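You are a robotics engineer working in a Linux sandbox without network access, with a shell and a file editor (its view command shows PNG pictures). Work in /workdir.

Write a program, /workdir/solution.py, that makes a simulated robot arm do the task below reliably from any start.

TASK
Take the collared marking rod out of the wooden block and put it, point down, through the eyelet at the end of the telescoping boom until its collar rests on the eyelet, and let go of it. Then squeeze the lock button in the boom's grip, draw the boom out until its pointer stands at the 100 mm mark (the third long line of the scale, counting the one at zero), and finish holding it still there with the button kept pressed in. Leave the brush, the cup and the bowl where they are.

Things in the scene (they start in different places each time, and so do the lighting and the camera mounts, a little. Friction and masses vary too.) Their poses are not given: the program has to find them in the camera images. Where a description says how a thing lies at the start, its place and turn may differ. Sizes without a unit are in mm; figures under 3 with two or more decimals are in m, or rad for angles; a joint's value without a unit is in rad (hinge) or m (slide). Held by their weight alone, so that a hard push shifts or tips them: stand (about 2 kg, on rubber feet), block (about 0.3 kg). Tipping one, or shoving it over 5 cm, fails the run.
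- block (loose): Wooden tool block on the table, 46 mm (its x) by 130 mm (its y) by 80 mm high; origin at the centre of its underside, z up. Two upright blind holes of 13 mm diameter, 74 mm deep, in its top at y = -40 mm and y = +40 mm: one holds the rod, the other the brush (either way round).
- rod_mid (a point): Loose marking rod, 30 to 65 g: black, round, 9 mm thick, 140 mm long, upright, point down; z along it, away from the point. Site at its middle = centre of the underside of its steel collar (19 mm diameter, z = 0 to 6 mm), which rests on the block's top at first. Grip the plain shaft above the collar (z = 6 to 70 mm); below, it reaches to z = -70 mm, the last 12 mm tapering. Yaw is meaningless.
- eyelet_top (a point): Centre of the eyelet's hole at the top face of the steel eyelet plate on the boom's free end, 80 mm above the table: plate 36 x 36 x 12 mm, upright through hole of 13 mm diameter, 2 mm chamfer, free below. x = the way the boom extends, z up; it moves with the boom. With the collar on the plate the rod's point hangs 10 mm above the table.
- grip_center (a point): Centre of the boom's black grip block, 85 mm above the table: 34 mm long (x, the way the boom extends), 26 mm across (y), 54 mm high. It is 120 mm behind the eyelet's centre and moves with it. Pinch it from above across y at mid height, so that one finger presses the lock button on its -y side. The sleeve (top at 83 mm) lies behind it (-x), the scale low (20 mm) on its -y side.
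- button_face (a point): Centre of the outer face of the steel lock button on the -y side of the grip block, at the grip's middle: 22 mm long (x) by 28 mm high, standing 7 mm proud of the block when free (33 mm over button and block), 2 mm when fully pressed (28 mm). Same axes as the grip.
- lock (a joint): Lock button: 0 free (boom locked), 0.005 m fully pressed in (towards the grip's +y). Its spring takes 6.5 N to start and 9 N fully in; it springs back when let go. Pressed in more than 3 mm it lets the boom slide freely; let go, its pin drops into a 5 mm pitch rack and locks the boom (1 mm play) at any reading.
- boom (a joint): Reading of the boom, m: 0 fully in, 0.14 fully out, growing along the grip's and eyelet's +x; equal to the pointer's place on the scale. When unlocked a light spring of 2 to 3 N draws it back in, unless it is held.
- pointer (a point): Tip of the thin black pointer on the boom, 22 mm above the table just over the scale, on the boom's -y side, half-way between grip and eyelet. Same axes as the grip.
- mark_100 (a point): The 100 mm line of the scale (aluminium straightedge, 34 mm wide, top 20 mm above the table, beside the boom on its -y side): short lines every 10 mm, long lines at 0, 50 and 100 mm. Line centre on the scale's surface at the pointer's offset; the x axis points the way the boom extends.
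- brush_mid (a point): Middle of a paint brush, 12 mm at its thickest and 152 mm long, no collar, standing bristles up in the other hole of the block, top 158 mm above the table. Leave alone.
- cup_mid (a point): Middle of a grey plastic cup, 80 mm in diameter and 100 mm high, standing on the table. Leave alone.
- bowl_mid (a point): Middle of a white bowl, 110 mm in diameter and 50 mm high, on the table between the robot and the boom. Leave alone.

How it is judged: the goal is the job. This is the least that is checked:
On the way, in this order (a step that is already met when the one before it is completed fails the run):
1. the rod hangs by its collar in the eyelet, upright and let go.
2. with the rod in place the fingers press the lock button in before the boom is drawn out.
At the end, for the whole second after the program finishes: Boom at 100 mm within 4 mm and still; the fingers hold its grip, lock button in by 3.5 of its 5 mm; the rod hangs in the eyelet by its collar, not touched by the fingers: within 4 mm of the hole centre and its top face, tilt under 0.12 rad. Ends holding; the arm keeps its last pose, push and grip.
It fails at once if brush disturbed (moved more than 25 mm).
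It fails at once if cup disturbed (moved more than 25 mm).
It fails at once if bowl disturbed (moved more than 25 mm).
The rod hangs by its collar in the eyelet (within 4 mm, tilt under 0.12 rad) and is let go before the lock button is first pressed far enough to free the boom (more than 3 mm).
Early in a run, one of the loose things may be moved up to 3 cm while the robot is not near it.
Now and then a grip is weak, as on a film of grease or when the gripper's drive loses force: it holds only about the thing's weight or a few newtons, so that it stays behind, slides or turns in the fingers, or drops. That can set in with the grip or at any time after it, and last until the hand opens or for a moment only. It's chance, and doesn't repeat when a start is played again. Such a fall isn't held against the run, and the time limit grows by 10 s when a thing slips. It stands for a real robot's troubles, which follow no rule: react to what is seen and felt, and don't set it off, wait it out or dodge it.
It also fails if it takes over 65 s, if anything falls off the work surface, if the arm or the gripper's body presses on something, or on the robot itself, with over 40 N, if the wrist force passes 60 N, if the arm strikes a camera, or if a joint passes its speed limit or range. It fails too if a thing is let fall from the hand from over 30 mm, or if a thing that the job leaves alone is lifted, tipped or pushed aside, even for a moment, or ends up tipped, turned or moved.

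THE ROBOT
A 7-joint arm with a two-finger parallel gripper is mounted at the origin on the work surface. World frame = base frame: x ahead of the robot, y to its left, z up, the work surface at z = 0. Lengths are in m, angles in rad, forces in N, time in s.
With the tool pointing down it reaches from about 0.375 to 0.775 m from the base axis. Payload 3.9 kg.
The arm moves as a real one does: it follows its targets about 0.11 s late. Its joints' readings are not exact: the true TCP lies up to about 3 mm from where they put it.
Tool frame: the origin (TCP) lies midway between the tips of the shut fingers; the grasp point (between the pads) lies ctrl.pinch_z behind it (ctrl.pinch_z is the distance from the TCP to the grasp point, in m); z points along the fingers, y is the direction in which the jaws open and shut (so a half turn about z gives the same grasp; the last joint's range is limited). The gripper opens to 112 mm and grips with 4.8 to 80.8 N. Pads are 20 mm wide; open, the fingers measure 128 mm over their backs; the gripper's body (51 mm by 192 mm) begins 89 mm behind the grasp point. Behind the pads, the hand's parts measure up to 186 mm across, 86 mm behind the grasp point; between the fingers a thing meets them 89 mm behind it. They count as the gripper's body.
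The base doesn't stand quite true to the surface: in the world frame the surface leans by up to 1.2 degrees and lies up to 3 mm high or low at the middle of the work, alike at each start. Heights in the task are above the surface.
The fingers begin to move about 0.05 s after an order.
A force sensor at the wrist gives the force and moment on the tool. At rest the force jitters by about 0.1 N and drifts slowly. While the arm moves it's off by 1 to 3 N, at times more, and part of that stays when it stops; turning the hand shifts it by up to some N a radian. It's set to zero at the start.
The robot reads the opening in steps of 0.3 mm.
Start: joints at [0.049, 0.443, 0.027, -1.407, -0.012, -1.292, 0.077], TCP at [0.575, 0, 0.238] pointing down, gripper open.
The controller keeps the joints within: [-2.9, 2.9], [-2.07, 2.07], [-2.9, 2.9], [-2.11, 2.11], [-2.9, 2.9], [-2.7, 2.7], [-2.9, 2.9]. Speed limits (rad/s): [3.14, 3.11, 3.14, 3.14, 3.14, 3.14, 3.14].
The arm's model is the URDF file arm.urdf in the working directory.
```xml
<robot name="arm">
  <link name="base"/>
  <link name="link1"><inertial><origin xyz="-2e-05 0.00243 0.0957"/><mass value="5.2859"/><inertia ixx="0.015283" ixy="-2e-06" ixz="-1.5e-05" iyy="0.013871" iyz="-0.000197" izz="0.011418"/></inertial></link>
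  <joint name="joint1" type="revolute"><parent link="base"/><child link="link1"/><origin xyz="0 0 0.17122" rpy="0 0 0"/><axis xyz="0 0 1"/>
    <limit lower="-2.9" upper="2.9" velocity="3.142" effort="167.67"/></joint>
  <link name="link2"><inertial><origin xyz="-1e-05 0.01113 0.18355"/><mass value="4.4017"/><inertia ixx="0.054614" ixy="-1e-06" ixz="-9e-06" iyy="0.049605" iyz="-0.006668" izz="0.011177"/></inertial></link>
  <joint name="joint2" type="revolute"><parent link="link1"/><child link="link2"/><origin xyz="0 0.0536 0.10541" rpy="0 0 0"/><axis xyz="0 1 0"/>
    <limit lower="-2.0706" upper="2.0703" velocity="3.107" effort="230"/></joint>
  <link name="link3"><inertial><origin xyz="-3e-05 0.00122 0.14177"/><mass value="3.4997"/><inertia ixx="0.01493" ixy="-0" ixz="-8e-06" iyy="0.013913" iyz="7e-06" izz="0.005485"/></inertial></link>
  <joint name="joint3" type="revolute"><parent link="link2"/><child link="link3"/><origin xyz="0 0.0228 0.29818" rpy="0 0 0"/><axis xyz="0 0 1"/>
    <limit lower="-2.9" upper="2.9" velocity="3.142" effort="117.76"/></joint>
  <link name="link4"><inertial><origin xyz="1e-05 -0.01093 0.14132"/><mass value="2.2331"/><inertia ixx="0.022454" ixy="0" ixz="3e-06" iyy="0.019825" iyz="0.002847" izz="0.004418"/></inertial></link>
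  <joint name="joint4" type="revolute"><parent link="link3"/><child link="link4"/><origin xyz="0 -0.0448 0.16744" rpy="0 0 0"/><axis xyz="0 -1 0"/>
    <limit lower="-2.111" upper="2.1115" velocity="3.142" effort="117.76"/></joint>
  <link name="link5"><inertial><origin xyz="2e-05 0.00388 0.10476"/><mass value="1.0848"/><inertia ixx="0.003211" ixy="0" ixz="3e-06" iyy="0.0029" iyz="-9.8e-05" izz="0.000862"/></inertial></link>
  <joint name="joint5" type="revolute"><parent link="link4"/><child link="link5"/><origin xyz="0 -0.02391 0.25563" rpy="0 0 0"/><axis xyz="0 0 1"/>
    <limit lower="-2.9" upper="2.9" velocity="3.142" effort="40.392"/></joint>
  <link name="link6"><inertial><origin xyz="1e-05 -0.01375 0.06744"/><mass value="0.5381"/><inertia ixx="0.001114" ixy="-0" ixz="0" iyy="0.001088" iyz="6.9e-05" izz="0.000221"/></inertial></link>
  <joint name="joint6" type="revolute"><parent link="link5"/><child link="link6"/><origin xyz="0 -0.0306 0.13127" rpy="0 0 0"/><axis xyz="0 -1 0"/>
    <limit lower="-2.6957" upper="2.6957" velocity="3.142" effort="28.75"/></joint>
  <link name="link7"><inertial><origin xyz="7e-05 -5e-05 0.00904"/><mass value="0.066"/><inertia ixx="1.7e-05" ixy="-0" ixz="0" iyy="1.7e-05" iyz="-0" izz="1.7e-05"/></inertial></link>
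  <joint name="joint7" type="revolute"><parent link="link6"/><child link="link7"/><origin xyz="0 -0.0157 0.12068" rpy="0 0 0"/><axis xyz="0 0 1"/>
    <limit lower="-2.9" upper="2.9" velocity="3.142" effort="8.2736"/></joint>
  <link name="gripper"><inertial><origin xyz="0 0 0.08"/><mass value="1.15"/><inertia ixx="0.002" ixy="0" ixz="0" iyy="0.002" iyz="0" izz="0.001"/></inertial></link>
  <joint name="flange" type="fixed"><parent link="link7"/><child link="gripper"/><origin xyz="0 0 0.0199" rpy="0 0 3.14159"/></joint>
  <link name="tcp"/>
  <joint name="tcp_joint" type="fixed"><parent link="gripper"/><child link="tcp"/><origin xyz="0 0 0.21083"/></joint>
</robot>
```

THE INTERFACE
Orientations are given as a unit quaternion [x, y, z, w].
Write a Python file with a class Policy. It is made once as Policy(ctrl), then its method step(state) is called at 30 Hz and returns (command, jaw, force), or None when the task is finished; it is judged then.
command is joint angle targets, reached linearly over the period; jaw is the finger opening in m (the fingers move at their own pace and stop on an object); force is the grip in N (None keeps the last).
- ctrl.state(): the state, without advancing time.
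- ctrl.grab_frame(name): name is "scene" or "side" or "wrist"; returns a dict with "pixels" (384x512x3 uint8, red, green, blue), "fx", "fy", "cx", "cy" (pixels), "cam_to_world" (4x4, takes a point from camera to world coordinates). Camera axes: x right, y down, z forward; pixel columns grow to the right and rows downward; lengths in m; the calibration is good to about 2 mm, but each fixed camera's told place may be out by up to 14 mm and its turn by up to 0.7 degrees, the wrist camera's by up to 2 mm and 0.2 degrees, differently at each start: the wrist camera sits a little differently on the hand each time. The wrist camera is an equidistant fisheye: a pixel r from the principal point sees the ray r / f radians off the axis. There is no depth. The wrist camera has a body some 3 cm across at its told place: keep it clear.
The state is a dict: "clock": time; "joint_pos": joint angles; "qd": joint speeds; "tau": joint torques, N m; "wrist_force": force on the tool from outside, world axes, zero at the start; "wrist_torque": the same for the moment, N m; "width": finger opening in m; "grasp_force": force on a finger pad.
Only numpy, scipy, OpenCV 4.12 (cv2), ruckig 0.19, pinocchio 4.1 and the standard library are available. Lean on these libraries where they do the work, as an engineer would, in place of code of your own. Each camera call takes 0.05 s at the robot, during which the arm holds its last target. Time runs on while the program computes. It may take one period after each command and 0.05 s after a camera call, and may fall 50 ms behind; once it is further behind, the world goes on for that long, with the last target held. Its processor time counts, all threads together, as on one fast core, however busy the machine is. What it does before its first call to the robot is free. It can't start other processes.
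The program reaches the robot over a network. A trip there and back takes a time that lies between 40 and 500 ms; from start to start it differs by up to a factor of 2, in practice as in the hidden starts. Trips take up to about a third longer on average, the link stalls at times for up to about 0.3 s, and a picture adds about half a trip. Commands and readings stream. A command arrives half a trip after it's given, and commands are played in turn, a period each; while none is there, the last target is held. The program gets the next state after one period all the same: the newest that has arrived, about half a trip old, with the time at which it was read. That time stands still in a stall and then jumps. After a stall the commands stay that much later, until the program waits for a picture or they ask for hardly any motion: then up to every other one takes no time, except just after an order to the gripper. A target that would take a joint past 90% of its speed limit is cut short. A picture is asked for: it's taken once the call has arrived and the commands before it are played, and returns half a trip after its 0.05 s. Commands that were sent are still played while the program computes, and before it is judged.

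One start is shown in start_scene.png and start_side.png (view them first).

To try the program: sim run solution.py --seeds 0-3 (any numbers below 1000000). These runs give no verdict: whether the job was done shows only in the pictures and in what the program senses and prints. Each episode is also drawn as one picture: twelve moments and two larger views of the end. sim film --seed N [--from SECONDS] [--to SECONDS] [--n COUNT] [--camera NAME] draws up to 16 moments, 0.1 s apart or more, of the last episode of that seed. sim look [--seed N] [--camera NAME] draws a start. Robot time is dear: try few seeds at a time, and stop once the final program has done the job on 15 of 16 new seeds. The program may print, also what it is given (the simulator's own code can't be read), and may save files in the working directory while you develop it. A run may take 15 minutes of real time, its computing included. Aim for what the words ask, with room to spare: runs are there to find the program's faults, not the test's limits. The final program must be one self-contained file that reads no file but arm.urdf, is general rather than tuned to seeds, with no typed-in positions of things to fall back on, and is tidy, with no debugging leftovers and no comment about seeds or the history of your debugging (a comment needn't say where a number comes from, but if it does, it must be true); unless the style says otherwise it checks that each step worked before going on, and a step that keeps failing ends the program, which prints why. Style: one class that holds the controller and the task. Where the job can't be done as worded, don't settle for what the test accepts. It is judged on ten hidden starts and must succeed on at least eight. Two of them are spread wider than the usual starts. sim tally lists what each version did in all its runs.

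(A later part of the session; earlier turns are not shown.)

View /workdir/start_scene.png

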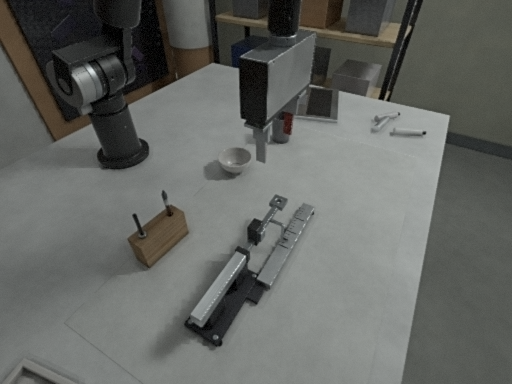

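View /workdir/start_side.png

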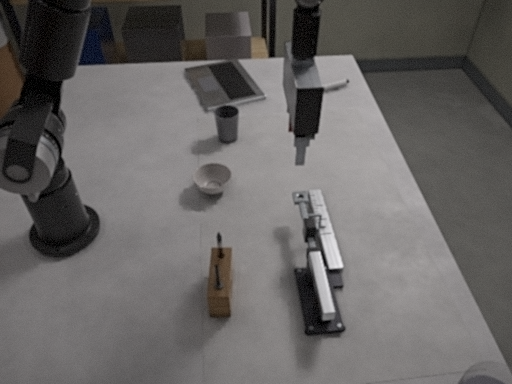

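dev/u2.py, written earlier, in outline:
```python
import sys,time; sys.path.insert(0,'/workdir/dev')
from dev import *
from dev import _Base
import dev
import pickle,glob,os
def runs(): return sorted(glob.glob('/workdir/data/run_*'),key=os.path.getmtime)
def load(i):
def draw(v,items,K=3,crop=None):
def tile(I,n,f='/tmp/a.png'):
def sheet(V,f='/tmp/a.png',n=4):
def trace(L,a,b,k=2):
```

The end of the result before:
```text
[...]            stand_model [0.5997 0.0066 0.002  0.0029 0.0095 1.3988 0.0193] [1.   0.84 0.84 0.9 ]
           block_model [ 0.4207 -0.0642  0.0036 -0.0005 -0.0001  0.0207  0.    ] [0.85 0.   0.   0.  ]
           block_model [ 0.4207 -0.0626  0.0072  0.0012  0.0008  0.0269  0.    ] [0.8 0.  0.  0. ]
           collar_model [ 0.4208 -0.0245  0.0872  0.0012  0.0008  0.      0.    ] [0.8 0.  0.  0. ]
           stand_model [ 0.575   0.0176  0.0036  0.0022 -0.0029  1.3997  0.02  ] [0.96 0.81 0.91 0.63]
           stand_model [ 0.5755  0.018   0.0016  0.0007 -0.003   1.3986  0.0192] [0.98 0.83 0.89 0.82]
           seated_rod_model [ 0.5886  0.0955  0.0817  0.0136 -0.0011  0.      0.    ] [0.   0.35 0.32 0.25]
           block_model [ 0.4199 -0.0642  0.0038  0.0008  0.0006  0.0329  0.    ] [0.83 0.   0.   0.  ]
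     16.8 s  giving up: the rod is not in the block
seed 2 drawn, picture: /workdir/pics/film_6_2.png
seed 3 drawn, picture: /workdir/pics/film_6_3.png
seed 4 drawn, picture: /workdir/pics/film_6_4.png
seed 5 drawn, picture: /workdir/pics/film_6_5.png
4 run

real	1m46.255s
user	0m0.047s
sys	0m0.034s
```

```bash
cd /workdir/dev; python -c "
from u2 import *
V,L=load('../data/run_216872648.pkl'); sheet(V); trace(L,3.8,14.6,3)
V,L=load('../data/run_216872647.pkl'); sheet(V[6:22],'/tmp/b.png'); print(); trace(L,17,25,4)
"
```

View /tmp/a.png

View /tmp/b.png

```text
3.97 [420.  -24.5 177.2] [ 0.1 -0.4  0.5] [-0.1 -0.6  0.2] 40.1 40.0 0.0
4.07 [420.  -24.3 177.2] [ 0.1 -0.1  5. ] [-0.  -0.6  0.3] 40.1 40.0 0.0
4.17 [420.3 -24.1 176.8] [ 0.2  0.1 15.2] [-0.2 -0.6  0.5] 40.1 40.0 0.0
4.27 [421.1 -23.8 173.6] [ 0.9  0.5 24. ] [-0.   0.2  1.2] 40.1 40.0 0.0
4.38 [421.1 -23.6 162.2] [ 0.7  0.8 24.6] [ 1.6 -1.2  0.8] 40.1 40.0 0.0
4.47 [420.7 -23.4 150.4] [ 0.2  1.1 24.8] [-0.6  1.5  0.2] 40.1 40.0 0.0
4.57 [420.8 -23.1 138.1] [ 0.1  1.4 23.6] [0.1 0.3 0.2] 40.1 40.0 0.0
4.67 [420.9 -22.9 126.1] [ 0.1  1.6 17.3] [ 0.7  0.2 -0.8] 40.1 40.0 0.0
4.77 [420.7 -23.2 115.5] [-0.1  1.4  7.2] [-1.3 -0.2 -0.5] 40.1 40.0 0.0
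4.88 [420.4 -23.7 109.3] [-0.4  0.9  1.1] [-1.1 -0.  -0.8] 40.1 40.0 0.0
4.97 [420.8 -23.9 108.5] [-0.   0.6  0.3] [-0.5 -0.1 -0.4] 40.1 0.0 0.0
5.07 [420.9 -24.  108.5] [0.1 0.5 0.3] [-0.3 -0.2  0.2] 39.0 0.0 0.0
5.17 [420.9 -24.1 108.5] [0.2 0.4 0.3] [-0.1 -0.1  0.2] 28.4 0.0 0.0
5.28 [420.9 -24.2 108.5] [0.2 0.4 0.3] [-0.3 -0.4  0.3] 16.1 0.0 0.0
5.38 [420.9 -24.2 108.5] [0.2 0.3 0.3] [-0.4 -0.1 -0.1] 8.2 0.0 25.0
5.61 [420.8 -24.3 108.2] [ 0.1  0.3 -0.2] [-0.  -0.3 -0.2] 8.8 0.0 3.1
5.71 [420.8 -24.3 108.1] [ 0.   0.3 -2.3] [ 0.1 -0.5  0.7] 8.8 0.0 2.6
5.81 [420.8 -24.3 108.1] [-0.   0.3 -8.1] [ 0.2 -0.5  0.4] 8.8 0.0 2.5
5.90 [419.6 -24.3 108.1] [ -1.1   0.2 -17.1] [ 0.5 -0.7  0.4] 8.8 0.0 2.5
6.01 [417.5 -24.6 113. ] [ -3.3   0.  -21.8] [ 0.2 -1.1 -1.2] 8.8 0.0 2.5
6.11 [418.9 -24.7 123.8] [ -1.9  -0.1 -18.6] [ 0.1  0.2 -1.4] 8.8 0.0 2.5
6.20 [420.2 -24.9 134. ] [ -0.6  -0.3 -12. ] [-0.7 -1.  -0.4] 8.2 0.0 25.0
6.30 [421.  -25.  142.3] [ 0.2 -0.4 -4.4] [-1.  -0.3 -0.6] 8.2 0.0 25.0
6.41 [421.1 -24.7 146.3] [ 0.3 -0.1 -0.4] [ 0.2 -0.4 -0.3] 8.2 0.0 25.0
6.63 [420.8 -24.3 146.8] [-0.   0.4 -0.3] [ 0.1 -0.1 -0.7] 8.2 0.0 25.0
6.72 [420.8 -24.2 146.8] [ 0.   0.4 -4.8] [-0.2 -0.4 -0.7] 8.2 0.0 25.0
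6.83 [420.5 -24.1 147.4] [ -0.3   0.5 -17.2] [-0.1 -0.5 -1.7] 8.2 0.0 25.0
6.93 [420.  -24.  153.9] [ -0.9   0.6 -30. ] [-0.1 -0.1 -3. ] 8.2 0.0 25.0
7.03 [420.1 -23.9 168.6] [ -0.7   0.8 -35. ] [ 1.5 -0.5 -2. ] 8.2 0.0 25.0
7.12 [420.7 -23.8 186.6] [ -0.2   0.9 -30.9] [-1.5 -1.4  0.6] 8.2 0.0 25.0
7.22 [421.2 -23.7 204.7] [  0.3   1.  -18.1] [-0.4 -1.   0.5] 8.2 0.0 25.0
7.33 [421.6 -23.6 217.8] [ 0.7  1.1 -5.4] [-0.1 -0.3  1.4] 8.2 0.0 25.0
7.42 [421.5 -23.5 222.9] [-0.4  0.8 -0.3] [-0.1 -0.8  0.2] 8.2 0.0 25.0
7.53 [420.9 -23.5 223.4] [-7.6 -1.7  0.1] [-0.4 -0.4 -0.6] 8.2 0.0 25.0
7.63 [422.8 -23.4 225. ] [-20.7  -7.4   1.7] [-1.2 -0.7 -0.6] 8.2 0.0 25.0
7.73 [431.3 -22.3 226.7] [-35.3 -15.1   3.5] [-0.6 -0.6 -0.9] 8.2 0.0 25.0
7.83 [447.5 -16.7 226.7] [-46.7 -20.2   3.4] [-2.  -1.2 -1.4] 8.2 0.0 25.0
7.93 [471.   -7.8 226.6] [-49.9 -21.5   3.3] [ 1.3 -1.5 -1.3] 8.2 0.0 25.0
8.03 [498.2   2.4 226.3] [-43.4 -19.2   3. ] [ 1.3  1.5 -1.7] 8.2 0.0 25.0
8.12 [522.   10.9 225.8] [-32.  -15.5   2.5] [ 2.5 -0.5 -1.4] 8.2 0.0 25.0
8.23 [543.2  18.6 224.9] [-15.   -9.5   1.7] [ 1.8  0.9 -1.4] 8.2 0.0 25.0
8.33 [554.3  22.5 224.4] [-4.2 -5.6  1.2] [ 1.3  0.6 -0.2] 8.2 0.0 25.0
8.43 [557.9  24.5 224.2] [-0.6 -3.7  0.9] [ 0.8 -0.4 -0.5] 8.2 0.0 25.0
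8.53 [558.2  25.9 224.3] [-0.3 -2.2  1. ] [-0.  -0.2 -0.8] 8.2 0.0 25.0
8.76 [558.4  27.6 224.3] [-0.2 -0.8  1.2] [ 0.4 -0.5 -0.1] 8.2 0.0 25.0
8.87 [558.5  27.9 223.7] [-1.8 -4.2  2.6] [ 0.1 -0.5 -0.4] 8.2 0.0 25.0
8.97 [558.6  28.7 223. ] [ -6.3 -14.2   7.6] [-0.2 -0.8 -0. ] 8.2 0.0 25.0
9.07 [559.7  33.1 220.7] [-12.1 -25.4  13.5] [-1.4 -1.6  0.1] 8.2 0.0 25.0
9.17 [565.1  44.5 214.6] [-13.7 -30.4  16.2] [-0.8 -0.7  2. ] 8.2 0.0 25.0
9.26 [571.8  59.8 206.6] [-12.9 -28.5  15.2] [-0.5 -0.7 -0.6] 8.2 0.0 25.0
9.36 [578.6  76.8 197.3] [ -9.  -18.3   9.6] [0.1 0.8 1.3] 8.2 0.0 25.0
9.47 [583.5  90.1 189.5] [-4.6 -6.2  2.4] [-2.4  0.3 -0.3] 8.5 0.0 25.1
9.56 [585.8  95.8 186.3] [-2.3 -0.5 -0.8] [-2.4 -0.4  0.6] 8.5 0.0 25.1
9.67 [586.7  96.8 186.1] [-1.4  0.5 -1. ] [-3.1 -1.4 -0.3] 8.5 0.0 25.2
9.88 [587.3  97.  186.2] [-0.9  0.7  1.2] [-3.7 -0.7 -0.8] 8.5 0.0 25.3
9.99 [587.9  96.9 186.2] [-0.3  0.6  5.2] [-3.7 -1.1 -1. ] 8.8 0.0 25.4
10.08 [589.7  97.4 186.2] [1.6 1.  9.2] [-4.6 -1.2 -0.6] 8.8 0.0 25.7
10.18 [590.8  97.7 183.8] [ 2.6  1.4 10.8] [-3.4  0.5  2. ] 9.1 0.0 25.9
10.28 [589.7  97.5 178.8] [1.5 1.2 9.8] [-4.6 -1.3  0.3] 9.1 0.0 25.7
10.38 [588.9  97.5 173.8] [0.8 1.1 8.7] [-4.6 -0.4  1. ] 8.8 0.0 25.6
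10.49 [588.5  97.1 168.9] [0.3 0.8 7.7] [-4.6  0.   1.3] 8.8 0.0 25.6
10.59 [588.3  97.1 164.6] [0.1 0.8 5.4] [-4.5 -0.5  1.6] 9.1 0.0 25.5
10.69 [588.1  97.1 160.8] [-0.1  0.8  1.9] [-5.1 -0.2  1. ] 9.1 0.0 25.5
10.78 [587.9  97.1 159.1] [-0.3  0.7  4.1] [-4.  -0.5  1.6] 9.1 0.0 25.4
10.89 [588.3  97.2 158.2] [0.  0.8 9.2] [-5.  -0.5  2.1] 9.1 0.0 25.5
10.98 [588.3  97.3 154.7] [ 0.1  0.9 11.7] [-5.   0.1  3. ] 9.1 0.0 25.5
11.09 [588.   97.2 148.1] [-0.2  0.8 11. ] [-4.6 -0.   2.4] 9.1 0.0 25.5
11.19 [587.8  97.1 141.8] [-0.5  0.7 10.7] [-5.3 -0.1  2.3] 9.1 0.0 25.5
11.29 [587.6  97.1 135.7] [-0.7  0.7 10.7] [-6.6  0.9  2. ] 9.4 0.0 25.4
11.39 [589.4  97.8 131.4] [1.2 1.2 7.3] [-5.7  5.1 25.6] 9.7 0.0 27.6
11.49 [592.9  98.8 129.3] [ 4.9  1.6 -1.4] [-3.8  8.5 35.6] 10.8 0.0 29.8
11.59 [593.3  98.9 129.2] [ 5.3  1.5 -3. ] [-4.   7.3 33.6] 10.8 0.0 29.7
11.69 [592.   98.6 129.5] [ 4.   1.2 -2.7] [-3.4  6.9 32.2] 10.5 0.0 28.1
11.79 [591.5  98.4 129.8] [ 3.4  1.  -2.4] [-3.4  7.  30.6] 10.3 0.0 27.7
11.89 [591.4  98.4 129.8] [ 3.4  1.  -2.4] [-3.   6.9 30.5] 10.3 0.0 27.6
11.99 [591.4  98.4 129.8] [ 3.3  1.  -2.4] [-3.   6.9 30.4] 10.3 0.0 27.6
12.09 [591.4  98.4 129.8] [ 3.3  1.  -2.4] [-2.9  7.  30.3] 10.3 0.0 27.6
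12.19 [591.4  98.4 129.8] [ 3.3  1.  -2.4] [-2.8  7.2 30.4] 10.3 0.0 27.6
12.29 [591.4  98.4 129.8] [ 3.3  1.  -2.4] [-3.2  7.  30.5] 10.3 0.0 27.6
12.38 [591.4  98.4 129.8] [ 3.3  1.  -2.4] [-3.   6.9 30.7] 10.3 0.0 27.6
12.49 [591.4  98.4 129.8] [ 3.3  1.  -2.4] [-3.   7.  30.6] 10.3 0.0 27.6
12.59 [591.4  98.4 129.8] [ 3.3  1.  -2.4] [-2.8  6.9 30.3] 10.3 0.0 27.6
12.69 [591.4  98.4 129.8] [ 3.3  1.  -2.4] [-3.   7.1 30.4] 10.3 40.0 27.6
12.78 [591.1  97.8 129.4] [ 3.1  0.4 -2.8] [ 0.7 -1.4 -0.5] 13.8 40.0 0.0
12.89 [591.   97.6 129.4] [ 3.   0.2 -2.7] [ 0.2 -0.6 -0.4] 25.8 40.0 0.0
12.99 [589.7  97.3 129.4] [ 1.6 -0.1 -2.8] [-0.8 -0.1 -0.3] 37.2 40.0 0.0
13.09 [588.9  97.1 129.4] [ 0.8 -0.3 -3.1] [ 0.1 -0.1 -0.1] 39.6 40.0 0.0
13.19 [588.3  97.  129.4] [ 0.3 -0.4 -7.6] [-0.1 -0.2 -0.4] 39.8 40.0 0.0
13.28 [587.5  96.7 130.4] [ -0.4  -0.6 -19.6] [ 0.3 -0.  -0.9] 39.8 40.0 0.0
13.39 [585.2  96.  136.1] [ -2.8  -1.3 -32.9] [-1.3 -0.3 -1.1] 40.1 40.0 0.0
13.49 [586.1  95.8 151.1] [ -1.8  -1.5 -37.1] [ 0.5 -1.1  0.4] 40.1 40.0 0.0
13.59 [586.9  95.5 170.7] [ -0.9  -1.8 -31. ] [-1.   0.9  0.8] 40.1 40.0 0.0
13.68 [587.4  95.2 188.2] [ -0.4  -2.1 -18.6] [-0.9 -0.7 -0.2] 40.1 40.0 0.0
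13.78 [587.8  95.5 201.5] [-0.  -1.8 -5.7] [-0.1 -0.7  1.7] 40.1 40.0 0.0
13.88 [587.9  96.  206.6] [ 0.1 -0.3 -0.4] [-0.2 -0.4  0.8] 40.1 56.0 0.0
13.99 [587.5  96.3 207. ] [0.5 6.9 1.8] [-0.  -0.4  0.2] 44.2 56.0 0.0
14.09 [587.5  96.2 207. ] [ 1.9 22.4  5.5] [-0.6  0.5  0.1] 53.6 56.0 0.0
14.18 [587.2  90.4 206. ] [ 3.9 39.8 10.3] [-0.5  2.6  1.4] 55.7 56.0 0.0
14.29 [585.5  72.4 201.1] [ 4.7 47.9 11.7] [ 1.1  0.9 -0.7] 56.0 56.0 0.0
14.38 [583.4  50.5 195.9] [ 4.7 48.8 12. ] [ 0.9 -1.1 -0.5] 56.0 56.0 0.0
14.49 [580.8  22.9 189.3] [ 3.5 35.8  9. ] [-0.  -0.7 -0.2] 56.0 56.0 0.0
14.59 [578.7   1.3 184.1] [ 2.  20.4  5.3] [ 0.8 -1.8 -0.3] 56.0 56.0 0.0

17.02 [651.1  63.2 133. ] [-0.   1.4 21.5] [0.4 0.  0.3] 56.0 56.0 0.0
17.16 [651.4  63.3 128.5] [ 0.2  1.5 30.3] [-1.4  0.1  1.5] 56.0 56.0 0.0
17.29 [651.2  62.4 115.9] [-0.2  0.5 30.9] [0.4 0.5 0.5] 56.0 56.0 0.0
17.43 [651.   62.  101.8] [-0.4  0.2 24.3] [-0.1  0.7 -0.5] 56.0 56.0 0.0
17.55 [651.2  62.   89.4] [-0.3  0.2 12.2] [0.6 0.5 0.5] 56.0 56.0 0.0
17.69 [650.9  62.   78.4] [-0.6  0.1  1.2] [-0.3 -0.1 -0.6] 56.0 56.0 0.0
17.82 [651.2  61.7  76.6] [-0.3 -0.1 -0.6] [0.3 0.3 0.2] 56.0 37.0 0.0
17.96 [651.2  61.5  76.6] [-0.2 -0.4 -0.6] [-0.2  0.1 -0.1] 51.0 37.0 0.0
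18.09 [651.2  61.4  76.6] [-0.2 -0.4 -0.6] [ 0.1  0.  -0.1] 38.7 37.0 0.0
18.23 [651.2  61.5  76.6] [-0.2 -0.4 -0.6] [-0.2  0.   0.2] 37.2 35.7 0.0
18.36 [651.2  61.4  76.6] [-0.2 -0.4 -0.6] [-0.2  0.   0.3] 36.0 34.5 0.0
18.48 [651.2  61.4  76.6] [-0.2 -0.4 -0.6] [-0.1  0.2  0.1] 34.9 33.2 0.0
18.62 [651.3  61.2  76.6] [ 0.4 -0.7 -0.6] [ 0.1 -0.1  0.2] 33.4 32.0 0.0
18.76 [651.   61.2  76.6] [ 0.7 -0.8 -0.6] [-3.8  2.2  8.5] 32.5 30.7 9.8
18.89 [650.5  61.3  76.4] [ 0.9 -0.9 -1.1] [-8.7  5.5 22. ] 31.4 29.5 15.2
18.97 [650.2  61.3  76.5] [ 1.3 -0.9 -1.4] [-5.8  7.6 16.9] 30.8 28.2 15.5
19.16 [649.3  60.3  76.4] [ 0.6 -2.  -1.9] [-4.4 -1.8 13.9] 29.3 26.9 10.0
19.29 [649.   60.4  76.4] [ 0.4 -2.  -2.1] [-4.6 -0.6 15. ] 29.0 18.0 10.6
19.43 [648.5  60.3  76.4] [-0.1 -2.1 -2.1] [-2.  -1.3  9.9] 27.8 18.0 25.6
19.56 [648.5  60.3  76.5] [-0.1 -2.1 -2.1] [-1.5 -1.3  8.4] 27.8 18.0 30.0
19.69 [648.5  60.3  76.5] [-0.1 -2.1 -2.1] [-1.5 -1.5  8.4] 27.8 18.0 30.0
19.82 [648.5  60.3  76.5] [-0.1 -2.1 -2.1] [-1.5 -1.4  8.6] 27.8 18.0 30.0
19.96 [648.5  60.3  76.5] [-0.1 -2.1 -2.1] [-1.3 -1.3  8.6] 27.8 18.0 30.0
20.09 [648.5  60.3  76.5] [-0.1 -2.1 -2.1] [-1.5 -1.4  8.7] 27.8 18.0 30.0
20.23 [648.5  60.3  76.5] [-0.1 -2.1 -2.1] [-1.3 -1.1  8.4] 27.8 18.0 30.0
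20.35 [648.5  60.3  76.5] [-0.1 -2.1 -2.1] [-1.5 -1.5  8.5] 27.8 18.0 30.0
20.49 [648.5  60.3  76.5] [-0.1 -2.1 -2.1] [-1.5 -1.4  8.4] 27.8 18.0 30.0
20.62 [648.5  60.3  76.5] [-0.1 -2.1 -2.1] [-1.6 -1.5  8.5] 27.8 18.0 30.0
20.88 [648.5  60.3  76.5] [-0.2 -2.3 -2.2] [-1.3 -1.3  8.6] 27.8 18.0 30.0
21.01 [648.5  60.3  76.5] [-0.6 -4.8 -2.4] [-1.4 -1.4  8.6] 27.8 18.0 30.0
21.14 [648.5  60.3  76.5] [-1.4 -9.8 -2.5] [-1.6 -1.7  8.3] 27.8 18.0 30.0
21.27 [648.6  61.7  76.5] [ -2.1 -13.6  -2.6] [ 3.4 -2.7  0.3] 27.8 18.0 30.0
21.41 [648.8  67.3  76.9] [ -2.8 -13.2  -2.1] [  0.4  -3.  -15.2] 27.8 18.0 30.0
21.54 [649.9  74.7  78. ] [ -2.5 -11.   -0.6] [ -0.8  -1.9 -15.7] 27.8 18.0 30.0
21.67 [651.6  81.4  78.3] [-1.7 -9.6 -0. ] [ -1.   -1.4 -14.4] 27.8 18.0 30.0
21.80 [652.7  87.3  78.2] [-1.4 -9.   0.2] [ -0.1  -2.9 -15.8] 27.8 18.0 30.0
21.94 [653.8  93.4  78.1] [-1.2 -8.1  0.4] [ -0.1  -2.9 -14.5] 27.8 18.0 30.0
22.07 [654.7  98.7  77.9] [-1.2 -7.9  0.4] [  0.4  -2.4 -14.3] 27.8 18.0 30.0
22.21 [655.6 103.9  77.6] [-0.8 -5.8  0.5] [  0.   -2.  -13.8] 27.8 18.0 30.0
22.34 [656.3 108.1  77.3] [-0.2 -2.   0.5] [  0.3  -1.7 -13.9] 27.8 18.0 30.0
22.48 [656.4 109.4  77. ] [ 0.  -0.8  0.2] [ -0.2  -2.3 -13.9] 27.8 18.0 30.0
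22.61 [656.4 109.9  76.9] [-0.  -0.3  0.1] [  0.2  -3.1 -13.1] 27.8 18.0 30.0
22.74 [656.4 110.   76.9] [-0.  -0.1  0.1] [  0.5  -3.1 -12.9] 27.8 18.0 30.0
22.88 [656.4 110.1  76.9] [-0.  -0.   0.1] [  0.4  -2.8 -12.8] 27.8 18.0 30.0
23.19 [656.4 110.2  76.9] [-0.2 -1.   0.4] [  0.8  -3.1 -12.4] 27.8 18.0 30.0
23.32 [656.5 110.3  76.9] [-0.7 -4.9  0.7] [ -0.6  -2.7 -12.9] 27.8 18.0 30.0
23.46 [657.  113.2  76.9] [-1.1 -7.3  0.8] [-2.6 -2.8 -7.4] 27.8 18.0 30.0
23.59 [657.9 118.4  76.9] [-1.1 -7.3  0.9] [-2.1 -2.4 -4. ] 27.8 18.0 30.0
23.73 [658.8 123.9  76.8] [-1.  -7.   0.9] [-3.6 -2.4 -1.5] 27.8 18.0 30.0
23.86 [659.7 129.3  76.8] [-0.9 -6.9  0.9] [-3.8 -2.6  0.9] 27.8 18.0 30.0
23.99 [660.6 134.7  76.8] [-0.9 -6.7  0.8] [-4.8 -2.6  2.8] 27.8 18.0 30.0
24.12 [661.5 140.4  76.8] [-0.7 -6.4  0.8] [-3.4 -2.1  5.2] 27.8 18.0 30.0
24.24 [662.3 144.9  76.8] [-0.7 -6.4  0.7] [-3.9 -2.5  5.8] 27.8 18.0 30.0
24.39 [663.2 150.5  76.8] [-0.  -2.5  0.6] [-3.7 -2.4  5.2] 27.8 18.0 30.0
24.52 [663.7 153.4  76.8] [0.5 0.3 0.6] [-3.3 -2.8  5.3] 27.8 18.0 30.0
24.66 [663.8 154.1  76.9] [0.6 1.  0.6] [-2.9 -2.5  5.3] 27.8 18.0 30.0
24.79 [663.8 154.1  76.8] [0.6 1.  0.6] [-2.8 -2.5  5.3] 27.8 18.0 30.0
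24.93 [663.8 154.1  76.8] [0.6 1.  0.6] [-2.7 -2.4  5.4] 27.8 18.0 30.0
```

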